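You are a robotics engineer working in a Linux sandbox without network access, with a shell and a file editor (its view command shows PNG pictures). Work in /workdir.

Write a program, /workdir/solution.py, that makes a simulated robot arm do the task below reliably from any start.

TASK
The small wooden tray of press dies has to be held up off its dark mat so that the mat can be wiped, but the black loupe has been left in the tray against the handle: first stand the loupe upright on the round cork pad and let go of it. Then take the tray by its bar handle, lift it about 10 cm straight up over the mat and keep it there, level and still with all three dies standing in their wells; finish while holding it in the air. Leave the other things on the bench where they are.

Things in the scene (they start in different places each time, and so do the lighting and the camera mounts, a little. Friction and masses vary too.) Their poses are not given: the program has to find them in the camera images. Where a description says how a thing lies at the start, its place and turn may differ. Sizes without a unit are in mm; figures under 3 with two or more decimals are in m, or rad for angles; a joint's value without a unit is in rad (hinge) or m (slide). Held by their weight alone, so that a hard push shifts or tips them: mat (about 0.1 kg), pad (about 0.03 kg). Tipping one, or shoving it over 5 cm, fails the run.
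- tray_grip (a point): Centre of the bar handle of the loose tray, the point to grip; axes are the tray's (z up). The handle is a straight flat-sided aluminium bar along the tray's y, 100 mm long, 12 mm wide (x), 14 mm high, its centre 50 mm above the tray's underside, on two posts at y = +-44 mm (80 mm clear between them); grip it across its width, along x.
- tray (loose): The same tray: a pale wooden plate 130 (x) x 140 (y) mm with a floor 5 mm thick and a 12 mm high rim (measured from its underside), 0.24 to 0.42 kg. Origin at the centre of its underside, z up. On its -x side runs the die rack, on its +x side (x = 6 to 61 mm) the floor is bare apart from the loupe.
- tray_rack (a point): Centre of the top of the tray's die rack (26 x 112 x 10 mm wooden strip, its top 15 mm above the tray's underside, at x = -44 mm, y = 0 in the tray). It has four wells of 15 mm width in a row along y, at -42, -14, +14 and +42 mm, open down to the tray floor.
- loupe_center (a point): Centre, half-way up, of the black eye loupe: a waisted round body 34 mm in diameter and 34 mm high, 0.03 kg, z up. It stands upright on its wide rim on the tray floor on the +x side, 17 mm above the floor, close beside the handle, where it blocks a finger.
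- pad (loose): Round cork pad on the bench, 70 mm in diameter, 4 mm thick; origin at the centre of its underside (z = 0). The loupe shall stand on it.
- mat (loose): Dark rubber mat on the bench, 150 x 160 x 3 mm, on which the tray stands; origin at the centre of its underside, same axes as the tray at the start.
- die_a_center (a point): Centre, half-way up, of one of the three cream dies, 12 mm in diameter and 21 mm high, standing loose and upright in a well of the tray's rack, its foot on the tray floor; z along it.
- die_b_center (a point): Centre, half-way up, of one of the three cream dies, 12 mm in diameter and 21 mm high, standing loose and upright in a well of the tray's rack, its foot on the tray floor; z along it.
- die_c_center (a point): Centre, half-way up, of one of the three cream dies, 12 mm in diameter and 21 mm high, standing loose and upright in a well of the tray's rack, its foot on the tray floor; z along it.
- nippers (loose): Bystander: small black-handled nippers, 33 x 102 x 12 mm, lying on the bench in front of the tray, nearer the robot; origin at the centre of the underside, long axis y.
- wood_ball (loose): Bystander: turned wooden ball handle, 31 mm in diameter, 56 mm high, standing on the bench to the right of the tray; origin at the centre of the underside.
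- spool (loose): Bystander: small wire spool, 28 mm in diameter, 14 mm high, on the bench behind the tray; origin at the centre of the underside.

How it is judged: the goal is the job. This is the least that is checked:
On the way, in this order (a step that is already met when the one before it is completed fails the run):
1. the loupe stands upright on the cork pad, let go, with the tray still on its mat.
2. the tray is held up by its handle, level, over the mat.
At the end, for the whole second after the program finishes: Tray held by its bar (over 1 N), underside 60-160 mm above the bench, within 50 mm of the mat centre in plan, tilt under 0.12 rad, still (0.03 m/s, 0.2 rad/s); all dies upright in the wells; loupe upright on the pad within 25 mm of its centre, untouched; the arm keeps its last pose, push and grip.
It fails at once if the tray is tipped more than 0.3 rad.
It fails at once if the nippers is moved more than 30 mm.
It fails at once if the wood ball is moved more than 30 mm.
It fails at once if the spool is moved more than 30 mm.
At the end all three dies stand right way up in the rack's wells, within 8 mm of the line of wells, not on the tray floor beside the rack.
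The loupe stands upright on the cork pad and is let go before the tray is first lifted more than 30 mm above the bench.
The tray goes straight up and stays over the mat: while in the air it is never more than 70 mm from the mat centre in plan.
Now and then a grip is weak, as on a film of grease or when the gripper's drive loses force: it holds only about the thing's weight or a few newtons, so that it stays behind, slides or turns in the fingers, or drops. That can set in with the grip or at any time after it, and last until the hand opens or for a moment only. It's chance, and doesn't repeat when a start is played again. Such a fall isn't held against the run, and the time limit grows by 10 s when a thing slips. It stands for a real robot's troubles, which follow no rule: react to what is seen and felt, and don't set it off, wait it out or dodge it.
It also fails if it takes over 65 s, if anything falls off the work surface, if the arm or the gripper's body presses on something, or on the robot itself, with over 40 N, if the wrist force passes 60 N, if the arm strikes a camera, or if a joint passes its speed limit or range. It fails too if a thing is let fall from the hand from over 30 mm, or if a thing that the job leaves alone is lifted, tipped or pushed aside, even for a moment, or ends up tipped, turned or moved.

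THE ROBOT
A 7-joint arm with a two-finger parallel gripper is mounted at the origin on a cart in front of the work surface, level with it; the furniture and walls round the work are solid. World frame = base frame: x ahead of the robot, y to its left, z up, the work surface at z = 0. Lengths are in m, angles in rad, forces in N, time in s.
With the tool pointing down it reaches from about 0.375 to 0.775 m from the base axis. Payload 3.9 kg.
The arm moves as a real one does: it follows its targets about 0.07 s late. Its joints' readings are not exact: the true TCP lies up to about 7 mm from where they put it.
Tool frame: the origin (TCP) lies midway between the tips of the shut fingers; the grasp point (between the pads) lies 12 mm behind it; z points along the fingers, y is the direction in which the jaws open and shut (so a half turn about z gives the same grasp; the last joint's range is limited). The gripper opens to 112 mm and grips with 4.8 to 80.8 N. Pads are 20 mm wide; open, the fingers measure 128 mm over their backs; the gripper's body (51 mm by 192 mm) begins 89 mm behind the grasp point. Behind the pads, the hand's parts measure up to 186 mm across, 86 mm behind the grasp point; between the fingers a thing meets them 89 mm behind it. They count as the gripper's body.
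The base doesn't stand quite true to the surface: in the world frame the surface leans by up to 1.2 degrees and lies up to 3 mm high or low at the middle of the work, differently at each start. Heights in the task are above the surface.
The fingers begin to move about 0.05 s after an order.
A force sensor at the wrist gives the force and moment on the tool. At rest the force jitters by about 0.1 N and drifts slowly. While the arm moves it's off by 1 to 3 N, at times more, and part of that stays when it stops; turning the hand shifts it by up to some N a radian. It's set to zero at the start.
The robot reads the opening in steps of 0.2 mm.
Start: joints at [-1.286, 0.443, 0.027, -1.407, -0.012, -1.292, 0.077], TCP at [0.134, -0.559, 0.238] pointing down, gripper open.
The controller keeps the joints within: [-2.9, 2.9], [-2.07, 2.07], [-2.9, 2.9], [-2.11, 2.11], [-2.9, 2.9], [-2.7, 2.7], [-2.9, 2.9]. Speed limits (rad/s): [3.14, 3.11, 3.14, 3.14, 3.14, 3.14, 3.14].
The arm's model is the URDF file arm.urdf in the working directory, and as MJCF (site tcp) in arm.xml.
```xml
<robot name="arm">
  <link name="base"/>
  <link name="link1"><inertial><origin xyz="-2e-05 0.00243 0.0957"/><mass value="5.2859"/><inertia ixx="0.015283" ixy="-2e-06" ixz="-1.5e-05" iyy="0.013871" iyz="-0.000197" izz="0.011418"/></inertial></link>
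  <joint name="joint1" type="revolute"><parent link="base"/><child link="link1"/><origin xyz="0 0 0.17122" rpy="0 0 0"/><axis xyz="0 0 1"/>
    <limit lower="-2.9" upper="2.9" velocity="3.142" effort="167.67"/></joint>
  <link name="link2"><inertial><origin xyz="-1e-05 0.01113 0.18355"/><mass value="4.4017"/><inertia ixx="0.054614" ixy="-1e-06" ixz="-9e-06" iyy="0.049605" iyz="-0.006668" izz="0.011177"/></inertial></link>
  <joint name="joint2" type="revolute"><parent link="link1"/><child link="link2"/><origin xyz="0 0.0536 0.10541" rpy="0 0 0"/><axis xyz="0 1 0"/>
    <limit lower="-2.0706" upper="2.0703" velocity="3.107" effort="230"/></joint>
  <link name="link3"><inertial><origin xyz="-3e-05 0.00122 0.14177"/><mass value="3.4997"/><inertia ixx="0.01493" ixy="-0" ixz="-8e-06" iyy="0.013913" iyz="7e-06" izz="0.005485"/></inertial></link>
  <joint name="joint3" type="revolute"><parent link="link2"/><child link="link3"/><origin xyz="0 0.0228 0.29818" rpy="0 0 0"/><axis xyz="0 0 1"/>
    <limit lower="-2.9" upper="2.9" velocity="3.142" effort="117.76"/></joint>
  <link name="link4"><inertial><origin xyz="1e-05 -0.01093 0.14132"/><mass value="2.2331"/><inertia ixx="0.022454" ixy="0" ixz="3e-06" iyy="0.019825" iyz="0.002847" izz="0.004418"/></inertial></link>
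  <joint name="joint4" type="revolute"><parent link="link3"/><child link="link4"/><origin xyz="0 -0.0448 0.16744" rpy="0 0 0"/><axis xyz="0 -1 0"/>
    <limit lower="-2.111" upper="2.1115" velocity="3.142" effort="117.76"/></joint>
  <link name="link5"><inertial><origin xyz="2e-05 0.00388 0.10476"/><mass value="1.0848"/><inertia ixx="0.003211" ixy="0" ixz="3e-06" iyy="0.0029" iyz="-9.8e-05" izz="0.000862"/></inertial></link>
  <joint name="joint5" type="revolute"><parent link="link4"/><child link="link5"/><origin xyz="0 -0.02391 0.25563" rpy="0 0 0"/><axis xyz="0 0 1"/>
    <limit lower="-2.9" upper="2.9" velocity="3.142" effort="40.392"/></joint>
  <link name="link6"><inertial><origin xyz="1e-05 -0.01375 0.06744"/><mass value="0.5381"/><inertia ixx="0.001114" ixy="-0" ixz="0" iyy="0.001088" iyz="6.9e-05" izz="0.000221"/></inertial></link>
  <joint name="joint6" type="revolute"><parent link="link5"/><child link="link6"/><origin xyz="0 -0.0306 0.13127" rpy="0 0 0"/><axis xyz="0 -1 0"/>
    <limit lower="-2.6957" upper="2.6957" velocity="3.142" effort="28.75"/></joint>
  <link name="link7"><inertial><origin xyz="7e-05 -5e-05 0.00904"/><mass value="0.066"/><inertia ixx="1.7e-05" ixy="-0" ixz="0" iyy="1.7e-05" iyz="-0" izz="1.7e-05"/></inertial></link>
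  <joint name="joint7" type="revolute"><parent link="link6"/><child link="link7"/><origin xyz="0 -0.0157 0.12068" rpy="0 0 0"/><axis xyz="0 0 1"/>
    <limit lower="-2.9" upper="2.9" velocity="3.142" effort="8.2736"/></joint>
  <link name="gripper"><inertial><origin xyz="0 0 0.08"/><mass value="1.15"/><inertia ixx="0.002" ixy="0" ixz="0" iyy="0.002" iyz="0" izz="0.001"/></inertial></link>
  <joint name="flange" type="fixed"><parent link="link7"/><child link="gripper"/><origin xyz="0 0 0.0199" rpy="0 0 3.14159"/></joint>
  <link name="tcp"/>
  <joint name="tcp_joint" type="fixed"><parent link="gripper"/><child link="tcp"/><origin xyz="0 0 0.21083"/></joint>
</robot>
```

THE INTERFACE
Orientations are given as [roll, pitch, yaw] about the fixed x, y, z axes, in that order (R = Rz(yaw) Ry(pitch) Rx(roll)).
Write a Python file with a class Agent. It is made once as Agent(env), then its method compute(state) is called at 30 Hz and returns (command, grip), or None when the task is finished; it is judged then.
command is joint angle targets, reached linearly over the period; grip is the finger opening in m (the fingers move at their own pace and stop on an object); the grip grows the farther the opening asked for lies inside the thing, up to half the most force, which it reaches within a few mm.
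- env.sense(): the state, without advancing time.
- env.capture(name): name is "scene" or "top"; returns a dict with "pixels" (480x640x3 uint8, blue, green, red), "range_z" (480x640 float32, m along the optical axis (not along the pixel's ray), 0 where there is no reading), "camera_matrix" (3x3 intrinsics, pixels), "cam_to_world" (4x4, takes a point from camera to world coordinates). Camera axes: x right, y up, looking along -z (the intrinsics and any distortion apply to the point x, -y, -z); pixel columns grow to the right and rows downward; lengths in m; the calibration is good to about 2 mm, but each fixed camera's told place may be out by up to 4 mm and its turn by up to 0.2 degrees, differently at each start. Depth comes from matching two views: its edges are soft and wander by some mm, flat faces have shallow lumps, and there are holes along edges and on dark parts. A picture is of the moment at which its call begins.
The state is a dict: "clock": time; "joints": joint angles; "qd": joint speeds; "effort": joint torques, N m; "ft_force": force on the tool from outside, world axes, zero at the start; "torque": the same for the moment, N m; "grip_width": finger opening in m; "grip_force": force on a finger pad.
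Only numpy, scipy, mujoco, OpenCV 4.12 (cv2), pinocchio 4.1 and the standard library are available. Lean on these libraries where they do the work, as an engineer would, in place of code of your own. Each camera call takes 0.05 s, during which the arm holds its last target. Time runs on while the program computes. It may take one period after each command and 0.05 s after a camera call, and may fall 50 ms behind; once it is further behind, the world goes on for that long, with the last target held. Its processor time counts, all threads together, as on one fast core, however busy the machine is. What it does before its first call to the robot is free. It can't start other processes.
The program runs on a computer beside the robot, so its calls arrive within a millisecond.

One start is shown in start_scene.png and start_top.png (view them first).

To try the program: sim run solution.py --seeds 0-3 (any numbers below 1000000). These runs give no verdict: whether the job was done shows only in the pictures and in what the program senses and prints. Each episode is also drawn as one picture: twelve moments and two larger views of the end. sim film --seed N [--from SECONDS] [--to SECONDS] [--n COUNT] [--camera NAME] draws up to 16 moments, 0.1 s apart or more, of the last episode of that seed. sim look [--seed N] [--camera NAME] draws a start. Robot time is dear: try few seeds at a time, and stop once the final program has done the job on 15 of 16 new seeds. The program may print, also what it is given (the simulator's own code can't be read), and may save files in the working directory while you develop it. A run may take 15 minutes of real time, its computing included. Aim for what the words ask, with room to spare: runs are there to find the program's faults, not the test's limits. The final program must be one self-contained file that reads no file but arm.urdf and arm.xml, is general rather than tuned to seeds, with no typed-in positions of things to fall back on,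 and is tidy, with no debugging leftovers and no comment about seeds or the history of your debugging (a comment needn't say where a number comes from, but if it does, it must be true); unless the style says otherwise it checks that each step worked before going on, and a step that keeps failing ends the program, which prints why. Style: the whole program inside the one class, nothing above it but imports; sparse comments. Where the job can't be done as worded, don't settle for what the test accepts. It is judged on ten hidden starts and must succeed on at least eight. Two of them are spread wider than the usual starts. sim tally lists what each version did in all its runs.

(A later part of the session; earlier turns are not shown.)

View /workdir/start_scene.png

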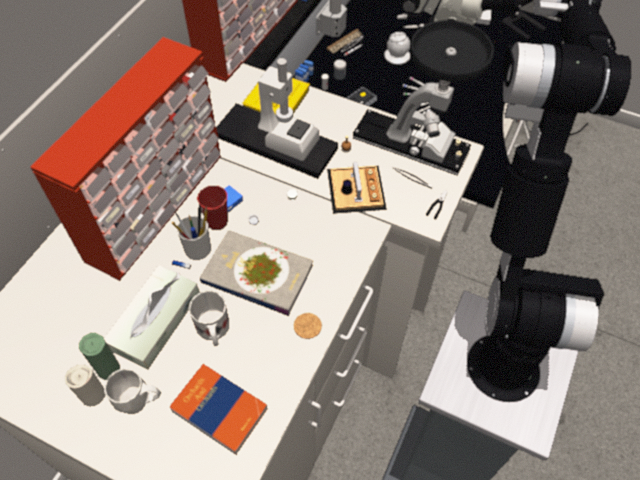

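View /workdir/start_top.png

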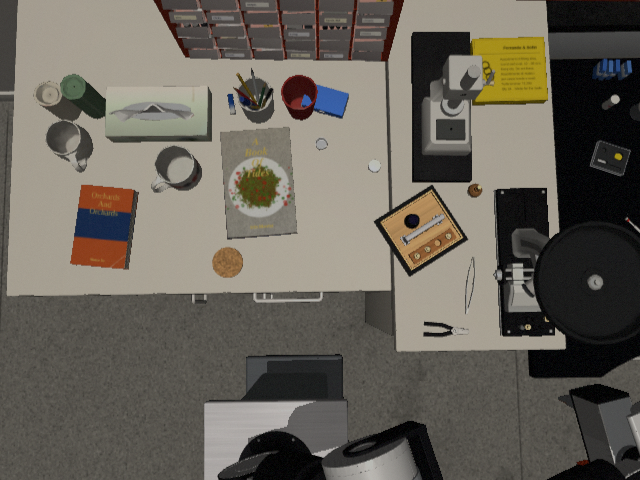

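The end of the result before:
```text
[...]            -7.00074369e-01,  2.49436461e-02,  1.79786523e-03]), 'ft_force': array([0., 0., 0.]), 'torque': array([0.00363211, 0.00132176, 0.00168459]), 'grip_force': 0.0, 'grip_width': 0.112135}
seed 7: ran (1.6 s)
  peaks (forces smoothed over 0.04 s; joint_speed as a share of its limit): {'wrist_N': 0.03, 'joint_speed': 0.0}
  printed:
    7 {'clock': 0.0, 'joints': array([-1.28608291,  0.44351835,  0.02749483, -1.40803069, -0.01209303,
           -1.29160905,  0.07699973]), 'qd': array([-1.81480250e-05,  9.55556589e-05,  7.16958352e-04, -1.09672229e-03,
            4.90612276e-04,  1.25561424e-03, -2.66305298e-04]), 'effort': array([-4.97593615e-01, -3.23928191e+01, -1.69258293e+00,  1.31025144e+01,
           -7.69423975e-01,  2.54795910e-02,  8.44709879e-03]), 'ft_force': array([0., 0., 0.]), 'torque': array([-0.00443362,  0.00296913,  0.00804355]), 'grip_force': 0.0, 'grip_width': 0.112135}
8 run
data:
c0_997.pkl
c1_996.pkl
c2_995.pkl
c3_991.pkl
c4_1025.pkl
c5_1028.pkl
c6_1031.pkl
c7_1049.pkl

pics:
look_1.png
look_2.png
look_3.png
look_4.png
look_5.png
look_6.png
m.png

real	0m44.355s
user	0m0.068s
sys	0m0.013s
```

```bash
cd /workdir; ls -R data/8 data/run | head -30; cat > v.py <<'E'
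import numpy as np,pickle,glob,cv2
np.set_printoptions(precision=4,suppress=True)
fs=sorted(glob.glob('data/c*.pkl'))
def cloud(c):
    K=c['camera_matrix'];T=c['cam_to_world'];z=c['range_z']
    v,u=np.mgrid[:480,:640]
    P=np.stack([(u-K[0,2])/K[0,0]*z,-(v-K[1,2])/K[1,1]*z,-z],-1)
    return P@T[:3,:3].T+T[:3,3]
if __name__=='__main__':
  d=pickle.load(open(fs[3],'rb'))
  o=[]
  for n in ('top','scene'):
    c=d[n][0];print(c.keys());print(c['camera_matrix'],c['cam_to_world'])
    P=cloud(c);h=np.clip((P[...,2]+.02)/.4,0,1)
    im=cv2.applyColorMap((h*255).astype('u1'),cv2.COLORMAP_TURBO);im[c['range_z']==0]=0
    o.append(np.hstack([c['pixels'],im]))
    print(np.nanmedian(abs(d[n][0]['range_z']-d[n][1]['range_z'])), np.std(d[n][0]['pixels'].astype(float)-d[n][1]['pixels']))
  cv2.imwrite('pics/m.png',np.vstack(o))
E
python v.py
```

View /workdir/pics/m.png

```text
dict_keys(['pixels', 'range_z', 'camera_matrix', 'cam_to_world'])
[[608.6871   0.     317.5249]
 [  0.     608.6871 237.2419]
 [  0.       0.       1.    ]] [[ 0.0041  0.9947 -0.1027  0.3981]
 [-1.      0.0031 -0.0095 -0.0922]
 [-0.0091  0.1027  0.9947  1.3729]
 [ 0.      0.      0.      1.    ]]
0.0043414235 2.2504170170240876
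dict_keys(['pixels', 'range_z', 'camera_matrix', 'cam_to_world'])
[[640.7357   0.     316.028 ]
 [  0.     640.7357 237.9504]
 [  0.       0.       1.    ]] [[-0.9197  0.3221 -0.2243  0.138 ]
 [-0.3922 -0.779   0.4893  0.6821]
 [-0.0172  0.538   0.8428  1.4216]
 [ 0.      0.      0.      1.    ]]
0.0054503083 3.214967434901315
ls: cannot access 'data/8': No such file or directory
ls: cannot access 'data/run': No such file or directory
```

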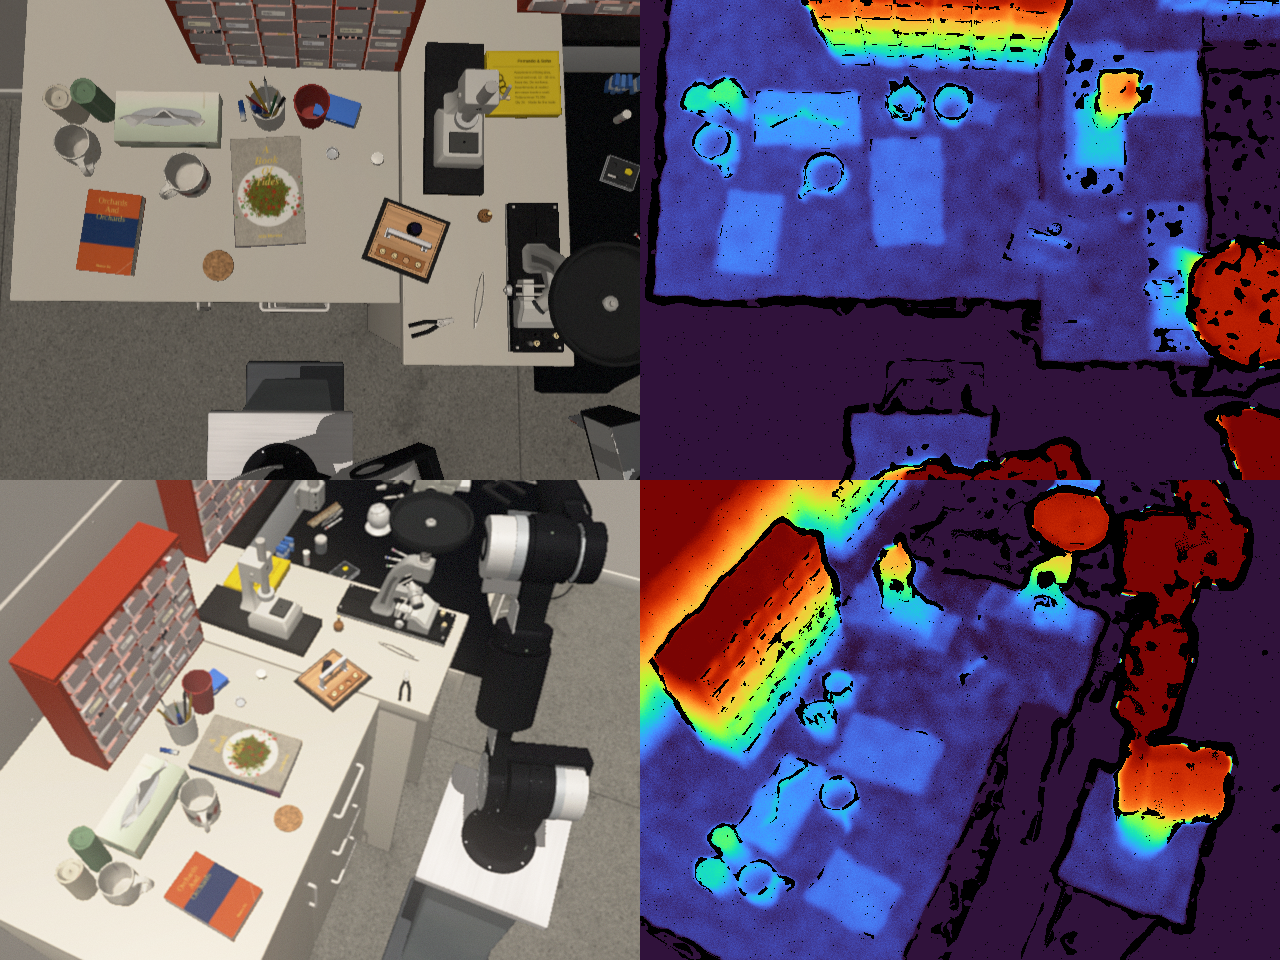

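```bash
cd /workdir; cat > v2.py <<'E'
from v import *
def ortho(c,img,x0,y0,z,half,res):
    n=int(2*half/res); a=half-(np.arange(n)+.5)*res
    X,Y=np.meshgrid(x0+a,y0+a,indexing='ij')
    P=np.stack([X,Y,0*X+z],-1);T=c['cam_to_world'];K=c['camera_matrix']
    Q=(P-T[:3,3])@T[:3,:3]
    u=K[0,2]+K[0,0]*Q[...,0]/-Q[...,2];v=K[1,2]+K[1,1]*Q[...,1]/Q[...,2]
    return cv2.remap(img,u.astype('f4'),v.astype('f4'),cv2.INTER_CUBIC)
rows=[]
for f in fs:
    d=pickle.load(open(f,'rb'));r=[]
    for n in ('top','scene'):
        im=np.mean([c['pixels'] for c in d[n]],0).astype('u1')
        r.append(ortho(d[n][0],im,.52,-.26,0.008,.16,.0008))
    rows.append(np.hstack(r))
cv2.imwrite('pics/m.png',np.vstack([np.hstack(rows[i:i+2]) for i in range(0,8,2)]))
E
python v2.py
```

View /workdir/pics/m.png

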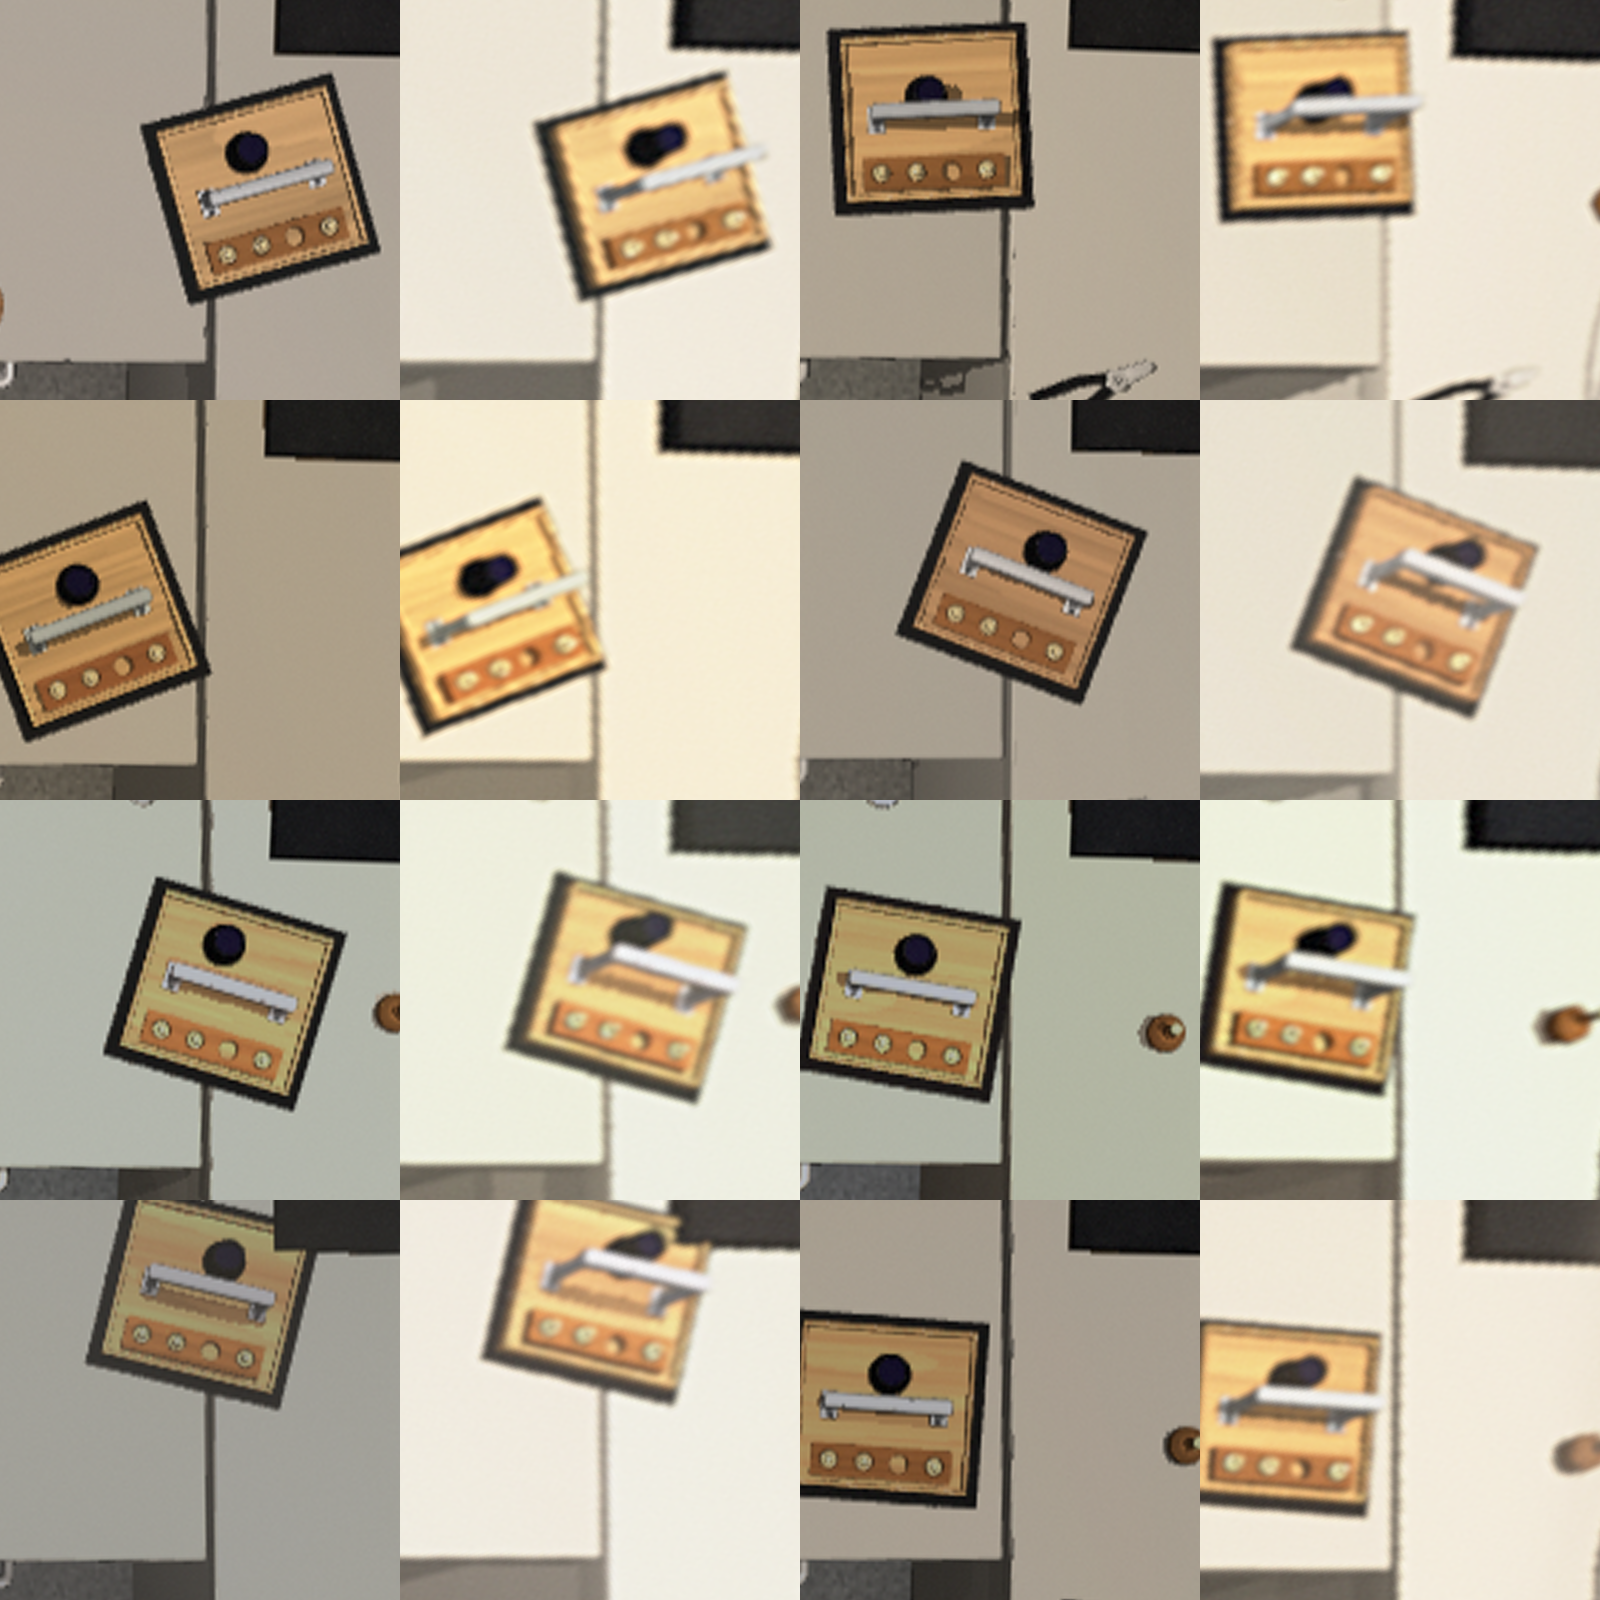

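```bash
cd /workdir; cat > v3.py <<'E'
from v import *
import matplotlib
E
python -c "import matplotlib" ; cat > v3.py <<'E'
from v import *
res=.004
H=np.full((300,400),-1.)
for f in fs[:8]:
    d=pickle.load(open(f,'rb'))
    for n in ('top','scene'):
        c=d[n][0];P=cloud(c)[c['range_z']>0]
        i=((1.0-P[:,0])/res).astype(int);j=((.6-P[:,1])/res).astype(int)
        ok=(i>=0)&(i<300)&(j>=0)&(j<400)
        np.maximum.at(H,(i[ok],j[ok]),P[ok,2])
im=cv2.applyColorMap((np.clip((H+.02)/.52,0,1)*255).astype('u1'),cv2.COLORMAP_TURBO);im[H<-.9]=0
im=cv2.resize(im,None,fx=3,fy=3,interpolation=0)
for x in np.arange(-.1,1,.1):
    i=int((1-x)/res*3);cv2.line(im,(0,i),(1200,i),(200,200,200),1);cv2.putText(im,f'{x:.1f}',(0,i),0,.5,(255,255,255))
for y in np.arange(-.9,.6,.1):
    j=int((.6-y)/res*3);cv2.line(im,(j,0),(j,900),(200,200,200),1);cv2.putText(im,f'{y:.1f}',(j,15),0,.5,(255,255,255))
cv2.imwrite('pics/m.png',im)
for name,x,y in [('press base',.67,-.33),('book',.6,.07),('mug',.62,.25),('micro',.42,-.54),('lamp',.4,-.6),('press',.75,-.4),('press',.85,-.4)]:
    print(name,H[int((1-x)/res)-4:int((1-x)/res)+4,int((.6-y)/res)-4:int((.6-y)/res)+4].max())
E
python v3.py
```

View /workdir/pics/m.png

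```text
press base 0.06117294417736052
book 0.053960865786081724
mug 0.09529006272709095
micro 0.3771924896926764
lamp 0.37411018596636714
press 0.32924911805799995
press 0.24698138998086394
Traceback (most recent call last):
  File "<string>", line 1, in <module>
    import matplotlib
ModuleNotFoundError: No module named 'matplotlib'
```

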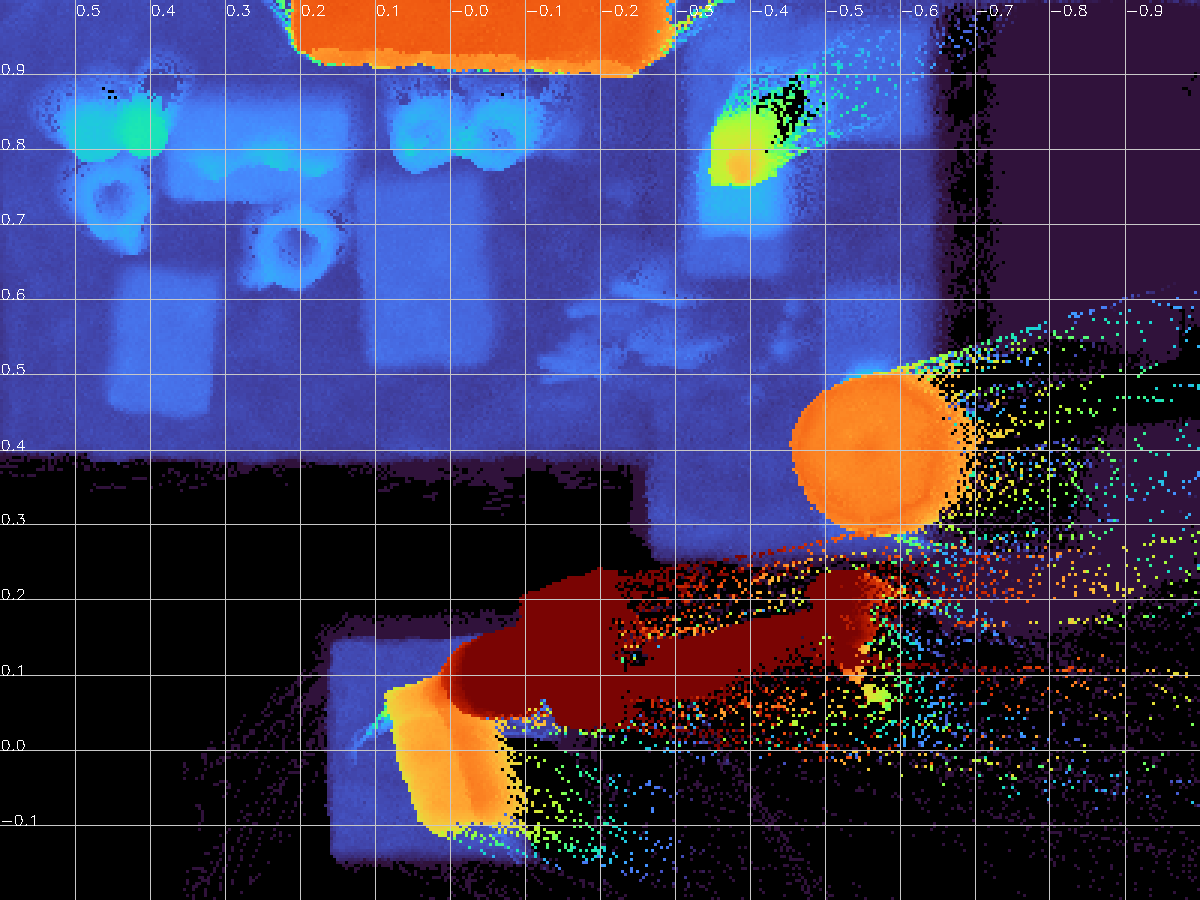

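```bash
cd /workdir; cat > v4.py <<'E'
from v import *
import mujoco
m=mujoco.MjModel.from_xml_path('arm.xml');d_=mujoco.MjData(m)
d_.qpos[:]=[-1.286, 0.443, 0.027, -1.407, -0.012, -1.292, 0.077];mujoco.mj_forward(m,d_);print(d_.site_xpos,d_.site_xmat.reshape(3,3))
rows=[]
for f in fs:
    d=pickle.load(open(f,'rb'));r=[]
    for n in ('top','scene'):
        c=d[n][0];P=cloud(c);ok=(c['range_z']>0)&(P[...,0]>.39)&(P[...,0]<.9)&(abs(P[...,1])<.6)
        Q=P[ok];w=np.zeros(3);A=np.c_[Q[:,0]-.55,Q[:,1]+.1,np.ones(len(Q))]
        for t in (.02,.012,.008,.006,.006,.006):
            k=abs(A@w-Q[:,2])<t;w=np.linalg.lstsq(A[k],Q[k,2],rcond=None)[0]
        print(f,n,w,np.std((A@w-Q[:,2])[k]),k.mean())
        if n=='top':
            im=np.mean([c['pixels'] for c in d[n]],0);b=np.median(im[ok][k],0);print(b)
            I=im/b;wood=(I[...,2]-I[...,0])/(I[...,2]+I[...,0]+.2)
            rows.append(np.hstack([np.clip(wood*2,0,1)[130:320,130:520],np.clip(I[...,2]*.8,0,1)[130:320,130:520]]))
cv2.imwrite('pics/m.png',255*np.vstack([np.hstack(rows[i:i+2]) for i in range(0,8,2)]))
E
python v4.py
```

View /workdir/pics/m.png

```text
[[ 0.1342 -0.5591  0.2385]] [[ 0.2333 -0.9724 -0.    ]
 [-0.9724 -0.2333  0.0002]
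 [-0.0002 -0.     -1.    ]]
data/c0_997.pkl top [0.0176 0.0021 0.0037] 0.0030213008173419413 0.4821138139125643
[151. 163. 173.]
data/c0_997.pkl scene [0.0293 0.0008 0.0018] 0.00315315997797689 0.39881582908689495
data/c1_996.pkl top [0.0071 0.0157 0.0001] 0.0029953302799033635 0.48860888379788725
[149.6667 167.6667 179.3333]
data/c1_996.pkl scene [ 0.0104  0.0163 -0.0082] 0.0031362552393892286 0.39860607878885784
data/c2_995.pkl top [-0.0156  0.0011 -0.0009] 0.002996478634746112 0.4803476367841897
[137.3333 159.6667 173.3333]
data/c2_995.pkl scene [-0.0136 -0.0005 -0.0066] 0.0031752584288404027 0.40464201958890883
data/c3_991.pkl top [ 0.0013  0.0116 -0.0001] 0.002984587697963808 0.4920163614227781
[145.3333 160.3333 170.    ]
data/c3_991.pkl scene [-0.0018  0.0122 -0.0033] 0.003100415744078104 0.42363606472674326
data/c4_1025.pkl top [-0.014  -0.0037 -0.0071] 0.0030152723645349936 0.48200651465798044
[170.6667 182.3333 179.    ]
data/c4_1025.pkl scene [-0.0121 -0.0072  0.0004] 0.003169797508962038 0.40295408708031794
data/c5_1028.pkl top [ 0.0009  0.0163 -0.0116] 0.0030555803659810346 0.4757757767021739
[162.3333 181.3333 177.6667]
data/c5_1028.pkl scene [ 0.0066  0.0143 -0.0014] 0.003155141948148499 0.40081915200461493
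data/c6_1031.pkl top [-0.0123  0.0019  0.0104] 0.0030145629859921774 0.47959938339258823
[152.3333 160.6667 162.    ]
data/c6_1031.pkl scene [-0.013   0.0008  0.0107] 0.003123933014260077 0.41776233890950476
data/c7_1049.pkl top [0.0132 0.0179 0.0001] 0.003004323259647336 0.4898447551247963
[144.     157.6667 166.6667]
data/c7_1049.pkl scene [0.0101 0.0164 0.0037] 0.0031475822536702436 0.3957553915679881
[ WARN:0@2.113] global loadsave.cpp:1063 imwrite_ Unsupported depth image for selected encoder is fallbacked to CV_8U.
```

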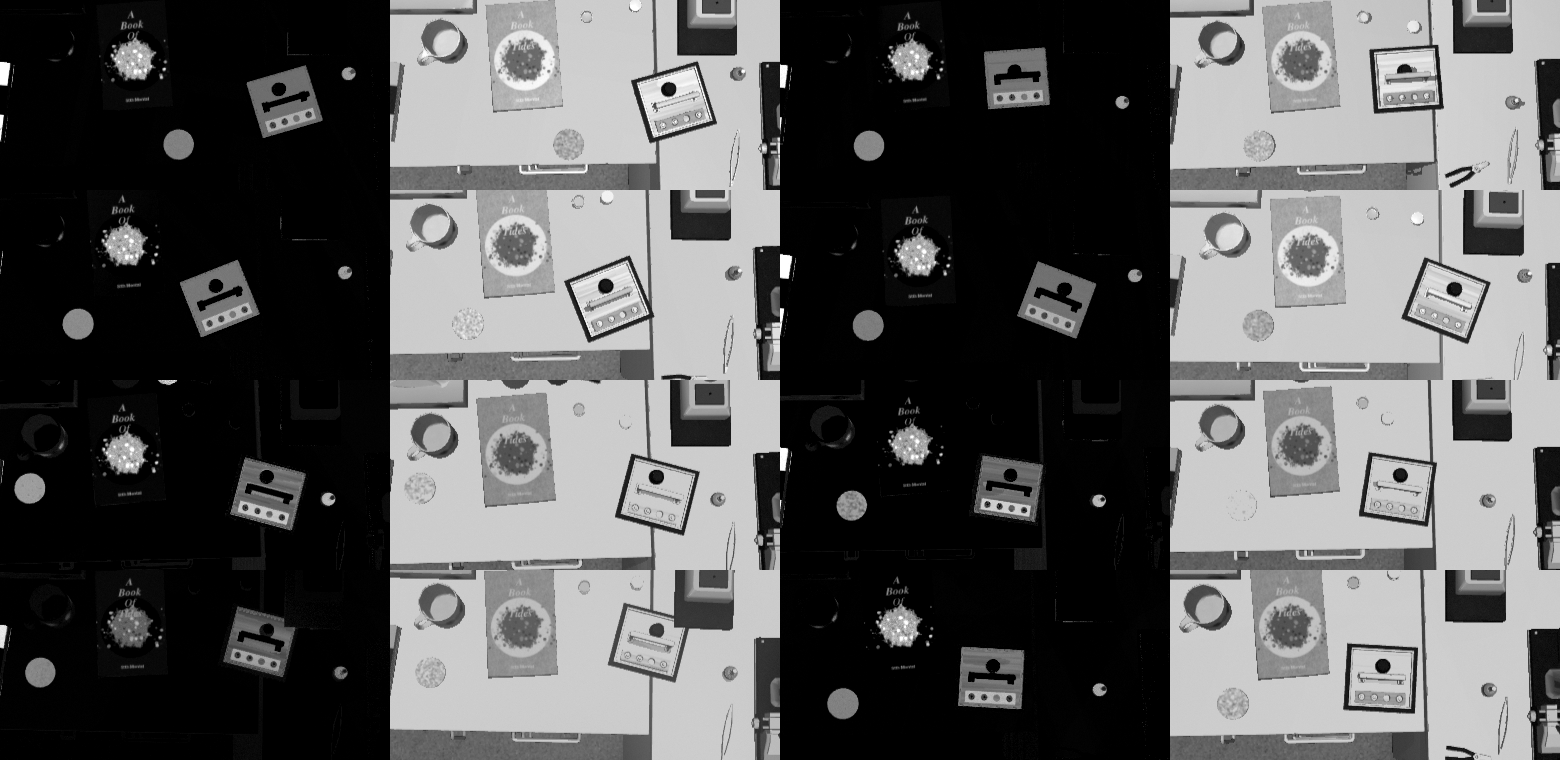

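```bash
cd /workdir; cat > solution.py <<'E'
import cv2
import mujoco
import numpy as np
from scipy.ndimage import map_coordinates
from scipy.optimize import minimize
from scipy.spatial.transform import Rotation


class Agent:
    """Stands the loupe on the cork pad, then holds the tray up by its bar.

    Positions are in the bench frame (z = 0 on the surface) as the top camera
    sees it; `offset`, found by touching the bar, maps them to the arm's readings.
    """

    DT = 1 / 30
    OPEN = 0.112
    FINGER_THICK, FINGER_WIDE = 0.008, 0.020
    MAT_TOP, PAD_TOP, PAD_RADIUS = 0.003, 0.004, 0.035
    FLOOR, RIM = MAT_TOP + 0.005, MAT_TOP + 0.012
    BAR_TOP, BAR_WIDE, BAR_LONG = MAT_TOP + 0.057, 0.012, 0.100
    LOUPE_RADIUS, LOUPE_HIGH = 0.017, 0.034
    MAP_X, MAP_Y, CELL = (0.25, 0.85), (-0.60, 0.60), 0.003

    def __init__(self, env):
        cv2.setNumThreads(1)
        self.env = env
        self.model = mujoco.MjModel.from_xml_path("arm.xml")
        self.data = mujoco.MjData(self.model)
        self.bench = np.eye(4)
        self.offset = np.zeros(3)
        self.grip = self.OPEN
        self.script = self.job()

    def compute(self, state):
        self.state = state
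        try:
            next(self.script)
        except StopIteration:
            return None
        except RuntimeError as reason:
            print(f"Stopped at {state['clock']:.1f} s: {reason}")
            return None
        return self.q.copy(), self.grip

    def job(self):
        self.q = np.array(self.state["joints"], float)
        self.survey()
        tray = self.find_tray()
        loupe = self.find_loupe(tray)
        pad = self.find_pad()
        yield from self.swing_in(tray)
        yield from self.register(tray)

    # Touch

    def register(self, tray):
        """Touches the bar's top, side and end to cancel camera and arm errors."""
        yaw = self.jaw_yaw(tray[2])
        along_x, along_y = self.axes(tray[2]).T

        self.grip = 0.008
        yield from self.move(self.on_tray(tray, 0, 0, self.BAR_TOP + 0.016), yaw)
        if not (yield from self.touch_down(0.032)):
            raise RuntimeError("the fingers did not meet the top of the bar")
        self.offset[2] += self.tcp()[2] - self.BAR_TOP

        above, beside = self.BAR_TOP + 0.008, self.BAR_TOP - 0.009
        yield from self.move(self.on_tray(tray, 0, 0, above))
        yield from self.set_grip(0.048)
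        yield from self.move(self.on_tray(tray, 0, 0, beside))
        width, push = yield from self.feel(along_x, 0.010)
        side = np.sign(push) * (width - self.BAR_WIDE) / 2
        self.offset[:2] += along_x * ((self.tcp()[:2] - tray[:2]) @ along_x - side)
        self.grip = width + 0.008
        yield from self.move(self.on_tray(tray, side, 0, above))

        end = self.BAR_LONG / 2 + self.FINGER_THICK
        self.grip = 0.0
        yield from self.move(self.on_tray(tray, 0, end + 0.018, above), self.jaw_yaw(tray[2] + np.pi / 2))
        yield from self.move(self.on_tray(tray, 0, end + 0.018, self.BAR_TOP - 0.006))
        width, _ = yield from self.feel(along_y, 0.075)
        self.offset[:2] += along_y * ((self.tcp()[:2] - tray[:2]) @ along_y - end - width / 2)
        self.grip = max(width - 0.008, 0.0)
        yield from self.move(self.goal + [0, 0, 0.016])

    def feel(self, axis, last):
        """Creeps the fingers, arm at rest, until one touches; gives opening and push."""
        yield from self.wait(0.3)
        rest = yield from self.mean_force()
        while abs(self.state["grip_width"] - last) > 0.001:
            self.grip += np.clip(last - self.grip, -0.0008, 0.0008)
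            yield
            push = (self.state["ft_force"] - rest)[:2] @ axis
            if abs(push) > 0.7:
                return self.state["grip_width"], push
        raise RuntimeError("the fingers did not meet the bar")

    def touch_down(self, reach, speed=0.012, limit=2.5):
        """Creeps down until the wrist feels support."""
        yield from self.wait(0.15)
        history = []
        for _ in range(int(reach / speed / self.DT)):
            self.aim(self.goal - [0, 0, speed * self.DT], self.yaw)
            yield
            history.append(self.state["ft_force"][2])
            if history[-1] - np.median(history[-12:]) > limit:
                return True
        return False

    def mean_force(self, ticks=5):
        total = np.zeros(3)
        for _ in range(ticks):
            yield
            total += self.state["ft_force"]
        return total / ticks

    # Motion

    def forward(self, q):
        self.data.qpos[:] = q
        mujoco.mj_kinematics(self.model, self.data)
        turn = self.bench[:3, :3].T
        position = turn @ (self.data.site_xpos[0] - self.bench[:3, 3]) - self.offset
        return position, turn @ self.data.site_xmat[0].reshape(3, 3)

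    def tcp(self):
        return self.forward(self.state["joints"])[0]

    def aim(self, goal, yaw):
        """Sets the joint targets for a downward tool whose jaws shut along `yaw`."""
        c, s = np.cos(yaw), np.sin(yaw)
        wanted = np.array([[-s, c, 0], [c, s, 0], [0, 0, -1]])
        q, jac = self.q.copy(), np.zeros((6, 7))
        free = [0, 1, 3, 4, 5, 6]
        for _ in range(12):
            position, turn = self.forward(q)
            error = np.array([goal - position, Rotation.from_matrix(wanted @ turn.T).as_rotvec()])
            if np.abs(error).max() < 1e-5:
                break
            mujoco.mj_comPos(self.model, self.data)
            mujoco.mj_jacSite(self.model, self.data, jac[:3], jac[3:], 0)
            q[free] += np.linalg.lstsq(jac[:, free], (error @ self.bench[:3, :3].T).ravel(), rcond=1e-3)[0]
        if (np.abs(error).max() > 1e-3 or np.abs(q - self.q).max() > 2.8 * self.DT
                or np.any(np.abs(q) > self.model.jnt_range[:, 1] - 0.02)):
            raise RuntimeError(f"the arm cannot reach {np.round(goal, 3)}")
        self.q, self.goal, self.yaw = q, np.array(goal, float), yaw

    def jaw_yaw(self, direction):
        """Of the equivalent jaw directions, the one that keeps the last joint mid-range."""
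        middle = -np.pi / 2 if False else self.mid_yaw
        return middle + (direction - middle + np.pi / 2) % np.pi - np.pi / 2

    def ease(self, duration):
        t = np.linspace(0, 1, int(duration / self.DT) + 2)[1:]
        return t ** 3 * (10 - 15 * t + 6 * t * t)

    def move(self, goal, yaw=None, speed=0.2):
        start, start_yaw = self.forward(self.q)[0], self.yaw
        yaw = start_yaw if yaw is None else yaw
        length = np.linalg.norm(goal - start)
        for k in self.ease(max(length / speed, 2.2 * np.sqrt(length), abs(yaw - start_yaw) / 1.2, 0.25)):
            self.aim(start + k * (goal - start), start_yaw + k * (yaw - start_yaw))
            yield

    def swing_in(self, tray):
        """Draws the hand in towards the base and swings it round, clear of the lamp."""
        start, turn = self.forward(self.q)
        self.yaw = np.arctan2(turn[1, 1], turn[0, 1])
        begin, finish = np.arctan2(start[1], start[0]), np.arctan2(tray[1], tray[0])
        self.mid_yaw = self.yaw + finish - begin + self.q[6]
        tool_tilt = self.bench
        radius, height, start_yaw = 0.42, start[2], self.yaw
        yield from self.move(np.array([radius * np.cos(begin), radius * np.sin(begin), height]))
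        yaw = self.jaw_yaw(tray[2])
        for k in self.ease(max(abs(finish - begin) / 0.7, abs(yaw - start_yaw) / 1.2)):
            angle = begin + k * (finish - begin)
            self.aim(np.array([radius * np.cos(angle), radius * np.sin(angle), height + k * (0.16 - height)]),
                     start_yaw + k * (yaw - start_yaw))
            yield
        self.grip = 0.008
        yield from self.move(self.on_tray(tray, 0, 0, self.BAR_TOP + 0.04))

    def wait(self, duration):
        for _ in range(round(duration / self.DT)):
            yield

    def set_grip(self, opening):
        self.grip = opening
        for _ in range(45):
            yield
            if abs(self.state["grip_width"] - opening) < 0.002:
                return
        raise RuntimeError("the fingers do not reach the opening asked for")

    def axes(self, yaw):
        return np.array([[np.cos(yaw), -np.sin(yaw)], [np.sin(yaw), np.cos(yaw)]])

    def on_tray(self, tray, x, y, z):
        return np.append(tray[:2] + self.axes(tray[2]) @ [x, y], z)

    # Vision

    def cloud(self, shot):
        K, T, z = shot["camera_matrix"], shot["cam_to_world"], shot["range_z"]
        v, u = np.indices(z.shape)
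        points = np.stack([(u - K[0, 2]) / K[0, 0] * z, (K[1, 2] - v) / K[1, 1] * z, -z], -1)
        return (points @ T[:3, :3].T + T[:3, 3])[z > 0], shot["pixels"][z > 0]

    def survey(self):
        """Finds the bench's plane and colour."""
        planes = []
        for name in ("scene", "top"):
            points, colours = self.cloud(self.env.capture(name))
            keep = (np.abs(points[:, 0] - 0.6) < 0.3) & (np.abs(points[:, 1]) < 0.6)
            points, colours = points[keep][::3], colours[keep][::3]
            design, plane = np.c_[points[:, 0] - 0.55, points[:, 1], np.ones(len(points))], np.zeros(3)
            for band in (0.02, 0.012, 0.008, 0.006, 0.006, 0.006):
                flat = np.abs(design @ plane - points[:, 2]) < band
                plane = np.linalg.lstsq(design[flat], points[flat, 2], rcond=None)[0]
            planes.append(plane)
        self.white = np.median(colours[flat], axis=0)
        slope_x, slope_y, height = np.mean(planes, axis=0)
        self.bench[:3, :3] = Rotation.from_rotvec([slope_y, -slope_x, 0]).as_matrix()
        self.bench[2, 3] = np.clip(height / 2, -0.003, 0.003) - 0.55 * slope_x
        self.look()

    def look(self):
        """Takes a top picture and derives its woodiness and darkness, each 0 to 1."""
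        shot = self.env.capture("top")
        self.camera = np.linalg.inv(shot["cam_to_world"]) @ self.bench
        self.lens = shot["camera_matrix"]
        blue, green, red = np.moveaxis(shot["pixels"] / self.white, -1, 0).astype(np.float32)
        self.warm = (red - blue) / (red + blue + 0.2)
        self.wood = np.clip((self.warm - 0.03) / 0.12, 0, 1) * (red > green) * np.clip(red / 0.3, 0, 1)
        self.dark = np.clip((0.75 - red) / 0.3, 0, 1) * (1 - self.wood)

    def sample(self, image, x, y, z):
        points = np.stack(np.broadcast_arrays(x, y, z), -1) @ self.camera[:3, :3].T + self.camera[:3, 3]
        u = self.lens[0, 2] - self.lens[0, 0] * points[..., 0] / points[..., 2]
        v = self.lens[1, 2] + self.lens[1, 1] * points[..., 1] / points[..., 2]
        return map_coordinates(image, [v, u], order=1)

    def match(self, image, z, templates):
        """Best (score, place, index) of the templates on a plan view at height z."""
        xs, ys = np.arange(*self.MAP_X, self.CELL), np.arange(*self.MAP_Y, self.CELL)
        plan = self.sample(image, xs[:, None], ys[None], z).astype(np.float32)
        found = []
        for index, template in enumerate(templates):
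            scores = cv2.matchTemplate(plan, template.astype(np.float32), cv2.TM_CCORR)
            _, score, _, (j, i) = cv2.minMaxLoc(scores)
            half = len(template) // 2
            found.append((score, np.array([xs[i + half], ys[j + half]]), index))
        return max(found, key=lambda item: item[0])

    def grid(self, half):
        ticks = np.arange(-round(half / self.CELL), round(half / self.CELL) + 1) * self.CELL
        return np.meshgrid(ticks, ticks, indexing="ij")

    def contrast(self, inside, outside):
        return inside / inside.sum() - outside / outside.sum()

    def polish(self, score, start, steps):
        simplex = np.vstack([start, start + np.diag(steps)])
        fit = minimize(lambda p: -score(p), start, method="Nelder-Mead",
                       options=dict(initial_simplex=simplex, xatol=1e-4, fatol=1e-3))
        return fit.x, -fit.fun

    def find_tray(self):
        """The tray's (x, y, yaw), from its wooden outline and the bar across it."""
        gx, gy = self.grid(0.111)
        yaws, templates = np.arange(0, np.pi, np.pi / 30), []
        for yaw in yaws:
            x, y = np.abs(np.stack([gx, gy], -1) @ self.axes(yaw)).transpose(2, 0, 1)
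            rim, bar = np.maximum(x - 0.065, y - 0.070), (x < 0.008) & (y < 0.05)
            templates.append(self.contrast((rim < 0) & ~bar, (rim > 0) & (rim < 0.012) | bar))
        _, place, index = self.match(self.wood, self.RIM, templates)

        def mean(image, pose, x, y, z):
            c, s = np.cos(pose[2]), np.sin(pose[2])
            return self.sample(image, pose[0] + c * x - s * y, pose[1] + s * x + c * y, z).mean()

        run, sides = np.linspace(-1, 1, 40), np.array([-1, 1])[:, None, None]
        band = np.array([0.001, 0.003])[:, None]

        def outline(pose, step):
            return (mean(self.wood, pose, sides * (0.065 + step * band), 0.065 * run, self.RIM)
                    + mean(self.wood, pose, 0.06 * run, sides * (0.070 + step * band), self.RIM)) / 2

        pose, score = self.polish(lambda p: outline(p, -1) - outline(p, 1),
                                  np.append(place, yaws[index]), [0.003, 0.003, 0.04])
        turns = [pose + [0, 0, k * np.pi] for k in (0, 1)]
        pose = max(turns, key=lambda p: mean(self.warm, p, -0.044 + 0.01 * sides, 0.05 * run, self.RIM))
        bar = 1 - mean(self.wood, pose, 0.002 * sides, 0.045 * run, self.BAR_TOP)
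        self.dbg = (score, bar)
        if score < 0.4 or bar < 0.6:
            raise RuntimeError("the tray is not to be seen")
        return pose

    def find_pad(self):
        radius = np.hypot(*self.grid(0.048)) - self.PAD_RADIUS
        score, place, _ = self.match(self.wood, self.PAD_TOP, [self.contrast(radius < 0, (radius > 0) & (radius < 0.012))])
        self.dbg = score
        if score < 0.6:
            raise RuntimeError("the cork pad is not to be seen")
        return place

    def find_loupe(self, tray):
        angles = np.linspace(0, 2 * np.pi, 48, endpoint=False)
        ring = np.array([np.cos(angles), np.sin(angles)])
        z = self.FLOOR + 0.006
        def score(p):
            inner = np.mean([self.sample(self.dark, *(p[:, None] + r * ring), z) for r in (0.013, 0.016)], 0)
            outer = np.mean([self.sample(self.dark, *(p[:, None] + r * ring), z) for r in (0.018, 0.021)], 0)
            return np.mean(inner - outer)
        seeds = [self.on_tray(tray, x, y, 0)[:2] for x in np.arange(0.012, 0.05, 0.006) for y in np.arange(-0.048, 0.05, 0.006)]
        place, quality = self.polish(score, max(seeds, key=score), [0.002, 0.002])
        self.dbg = quality
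        return place
E
cat > off.py <<'E'
from v import *
from solution import Agent
import time,sys
class Env:
    def __init__(s,d):s.d=d;s.k=0
    def capture(s,n):s.k+=1;return s.d[n][s.k%3]
def proj(a,p):
    q=a.camera[:3,:3]@p+a.camera[:3,3];return np.array([a.lens[0,2]-a.lens[0,0]*q[0]/q[2],a.lens[1,2]+a.lens[1,1]*q[1]/q[2]])
o=[]
for f in fs:
    d=pickle.load(open(f,'rb'));a=Agent(Env(d));t0=time.time()
    a.survey();t=a.find_tray();s1=a.dbg;l=a.find_loupe(t);s2=a.dbg;p=a.find_pad();s3=a.dbg
    print(f,t,np.array(s1),'loupe',(l-t[:2])@a.axes(t[2]),round(s2,2),'pad',p,round(s3,2),round(time.time()-t0,2))
    S=8;c=proj(a,a.on_tray(t,0,0,0)).astype(int)-45
    im=cv2.resize(d['top'][0]['pixels'][c[1]:c[1]+90,c[0]:c[0]+90],None,fx=S,fy=S,interpolation=cv2.INTER_NEAREST)
    def poly(P,col):cv2.polylines(im,[np.array([(proj(a,x)-c+.5)*S for x in P]).astype('i4')],True,col,1)
    sq=[(1,1),(1,-1),(-1,-1),(-1,1)]
    poly([a.on_tray(t,.065*i,.07*j,a.RIM) for i,j in sq],(0,255,0))
    poly([a.on_tray(t,.006*i,.05*j,a.BAR_TOP) for i,j in sq],(0,0,255))
    for z,r in((.008,.017),(.042,.013)):poly([np.r_[l+r*np.array([np.cos(k),np.sin(k)]),z] for k in np.arange(0,6.28,.2)],(255,255,0))
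    o.append(cv2.resize(im,(480,480),interpolation=cv2.INTER_AREA))
cv2.imwrite('pics/m.png',np.vstack([np.hstack(o[i:i+4]) for i in range(0,8,4)]))
E
python off.py
```

View /workdir/pics/m.png

```text
data/c0_997.pkl [ 0.5296 -0.3087  0.2698] [0.7408 1.    ] loupe [0.0308 0.0042] 0.71 pad [ 0.436 -0.069] 0.94 1.54
data/c1_996.pkl [ 0.5862 -0.2049  0.0406] [0.6661 1.    ] loupe [0.0148 0.0034] 0.48 pad [0.442 0.138] 0.95 0.91
data/c2_995.pkl [ 0.5037 -0.1695  0.3601] [0.7354 1.    ] loupe [ 0.0286 -0.0025] 0.72 pad [0.454 0.147] 0.93 0.54
data/c3_991.pkl [ 0.5346 -0.2785  5.9177] [0.6561 1.    ] loupe [ 0.0283 -0.0079] 0.75 pad [0.475 0.144] 0.92 0.5
data/c4_1025.pkl [ 0.5257 -0.2809  5.9906] [0.6892 1.    ] loupe [0.0358 0.013 ] 0.75 pad [0.556 0.255] 0.94 1.06
data/c5_1028.pkl [ 0.5258 -0.1874  6.1126] [0.6933 1.    ] loupe [0.0312 0.0005] 0.7 pad [0.493 0.174] 0.93 1.69
data/c6_1031.pkl [ 0.6035 -0.2635  6.0417] [0.6767 1.    ] loupe [ 0.0293 -0.0087] 0.7 pad [0.523 0.24 ] 0.93 1.47
data/c7_1049.pkl [ 0.5137 -0.1676  6.212 ] [0.7366 1.    ] loupe [ 0.0257 -0.0022] 0.73 pad [0.463 0.165] 0.92 1.47
```

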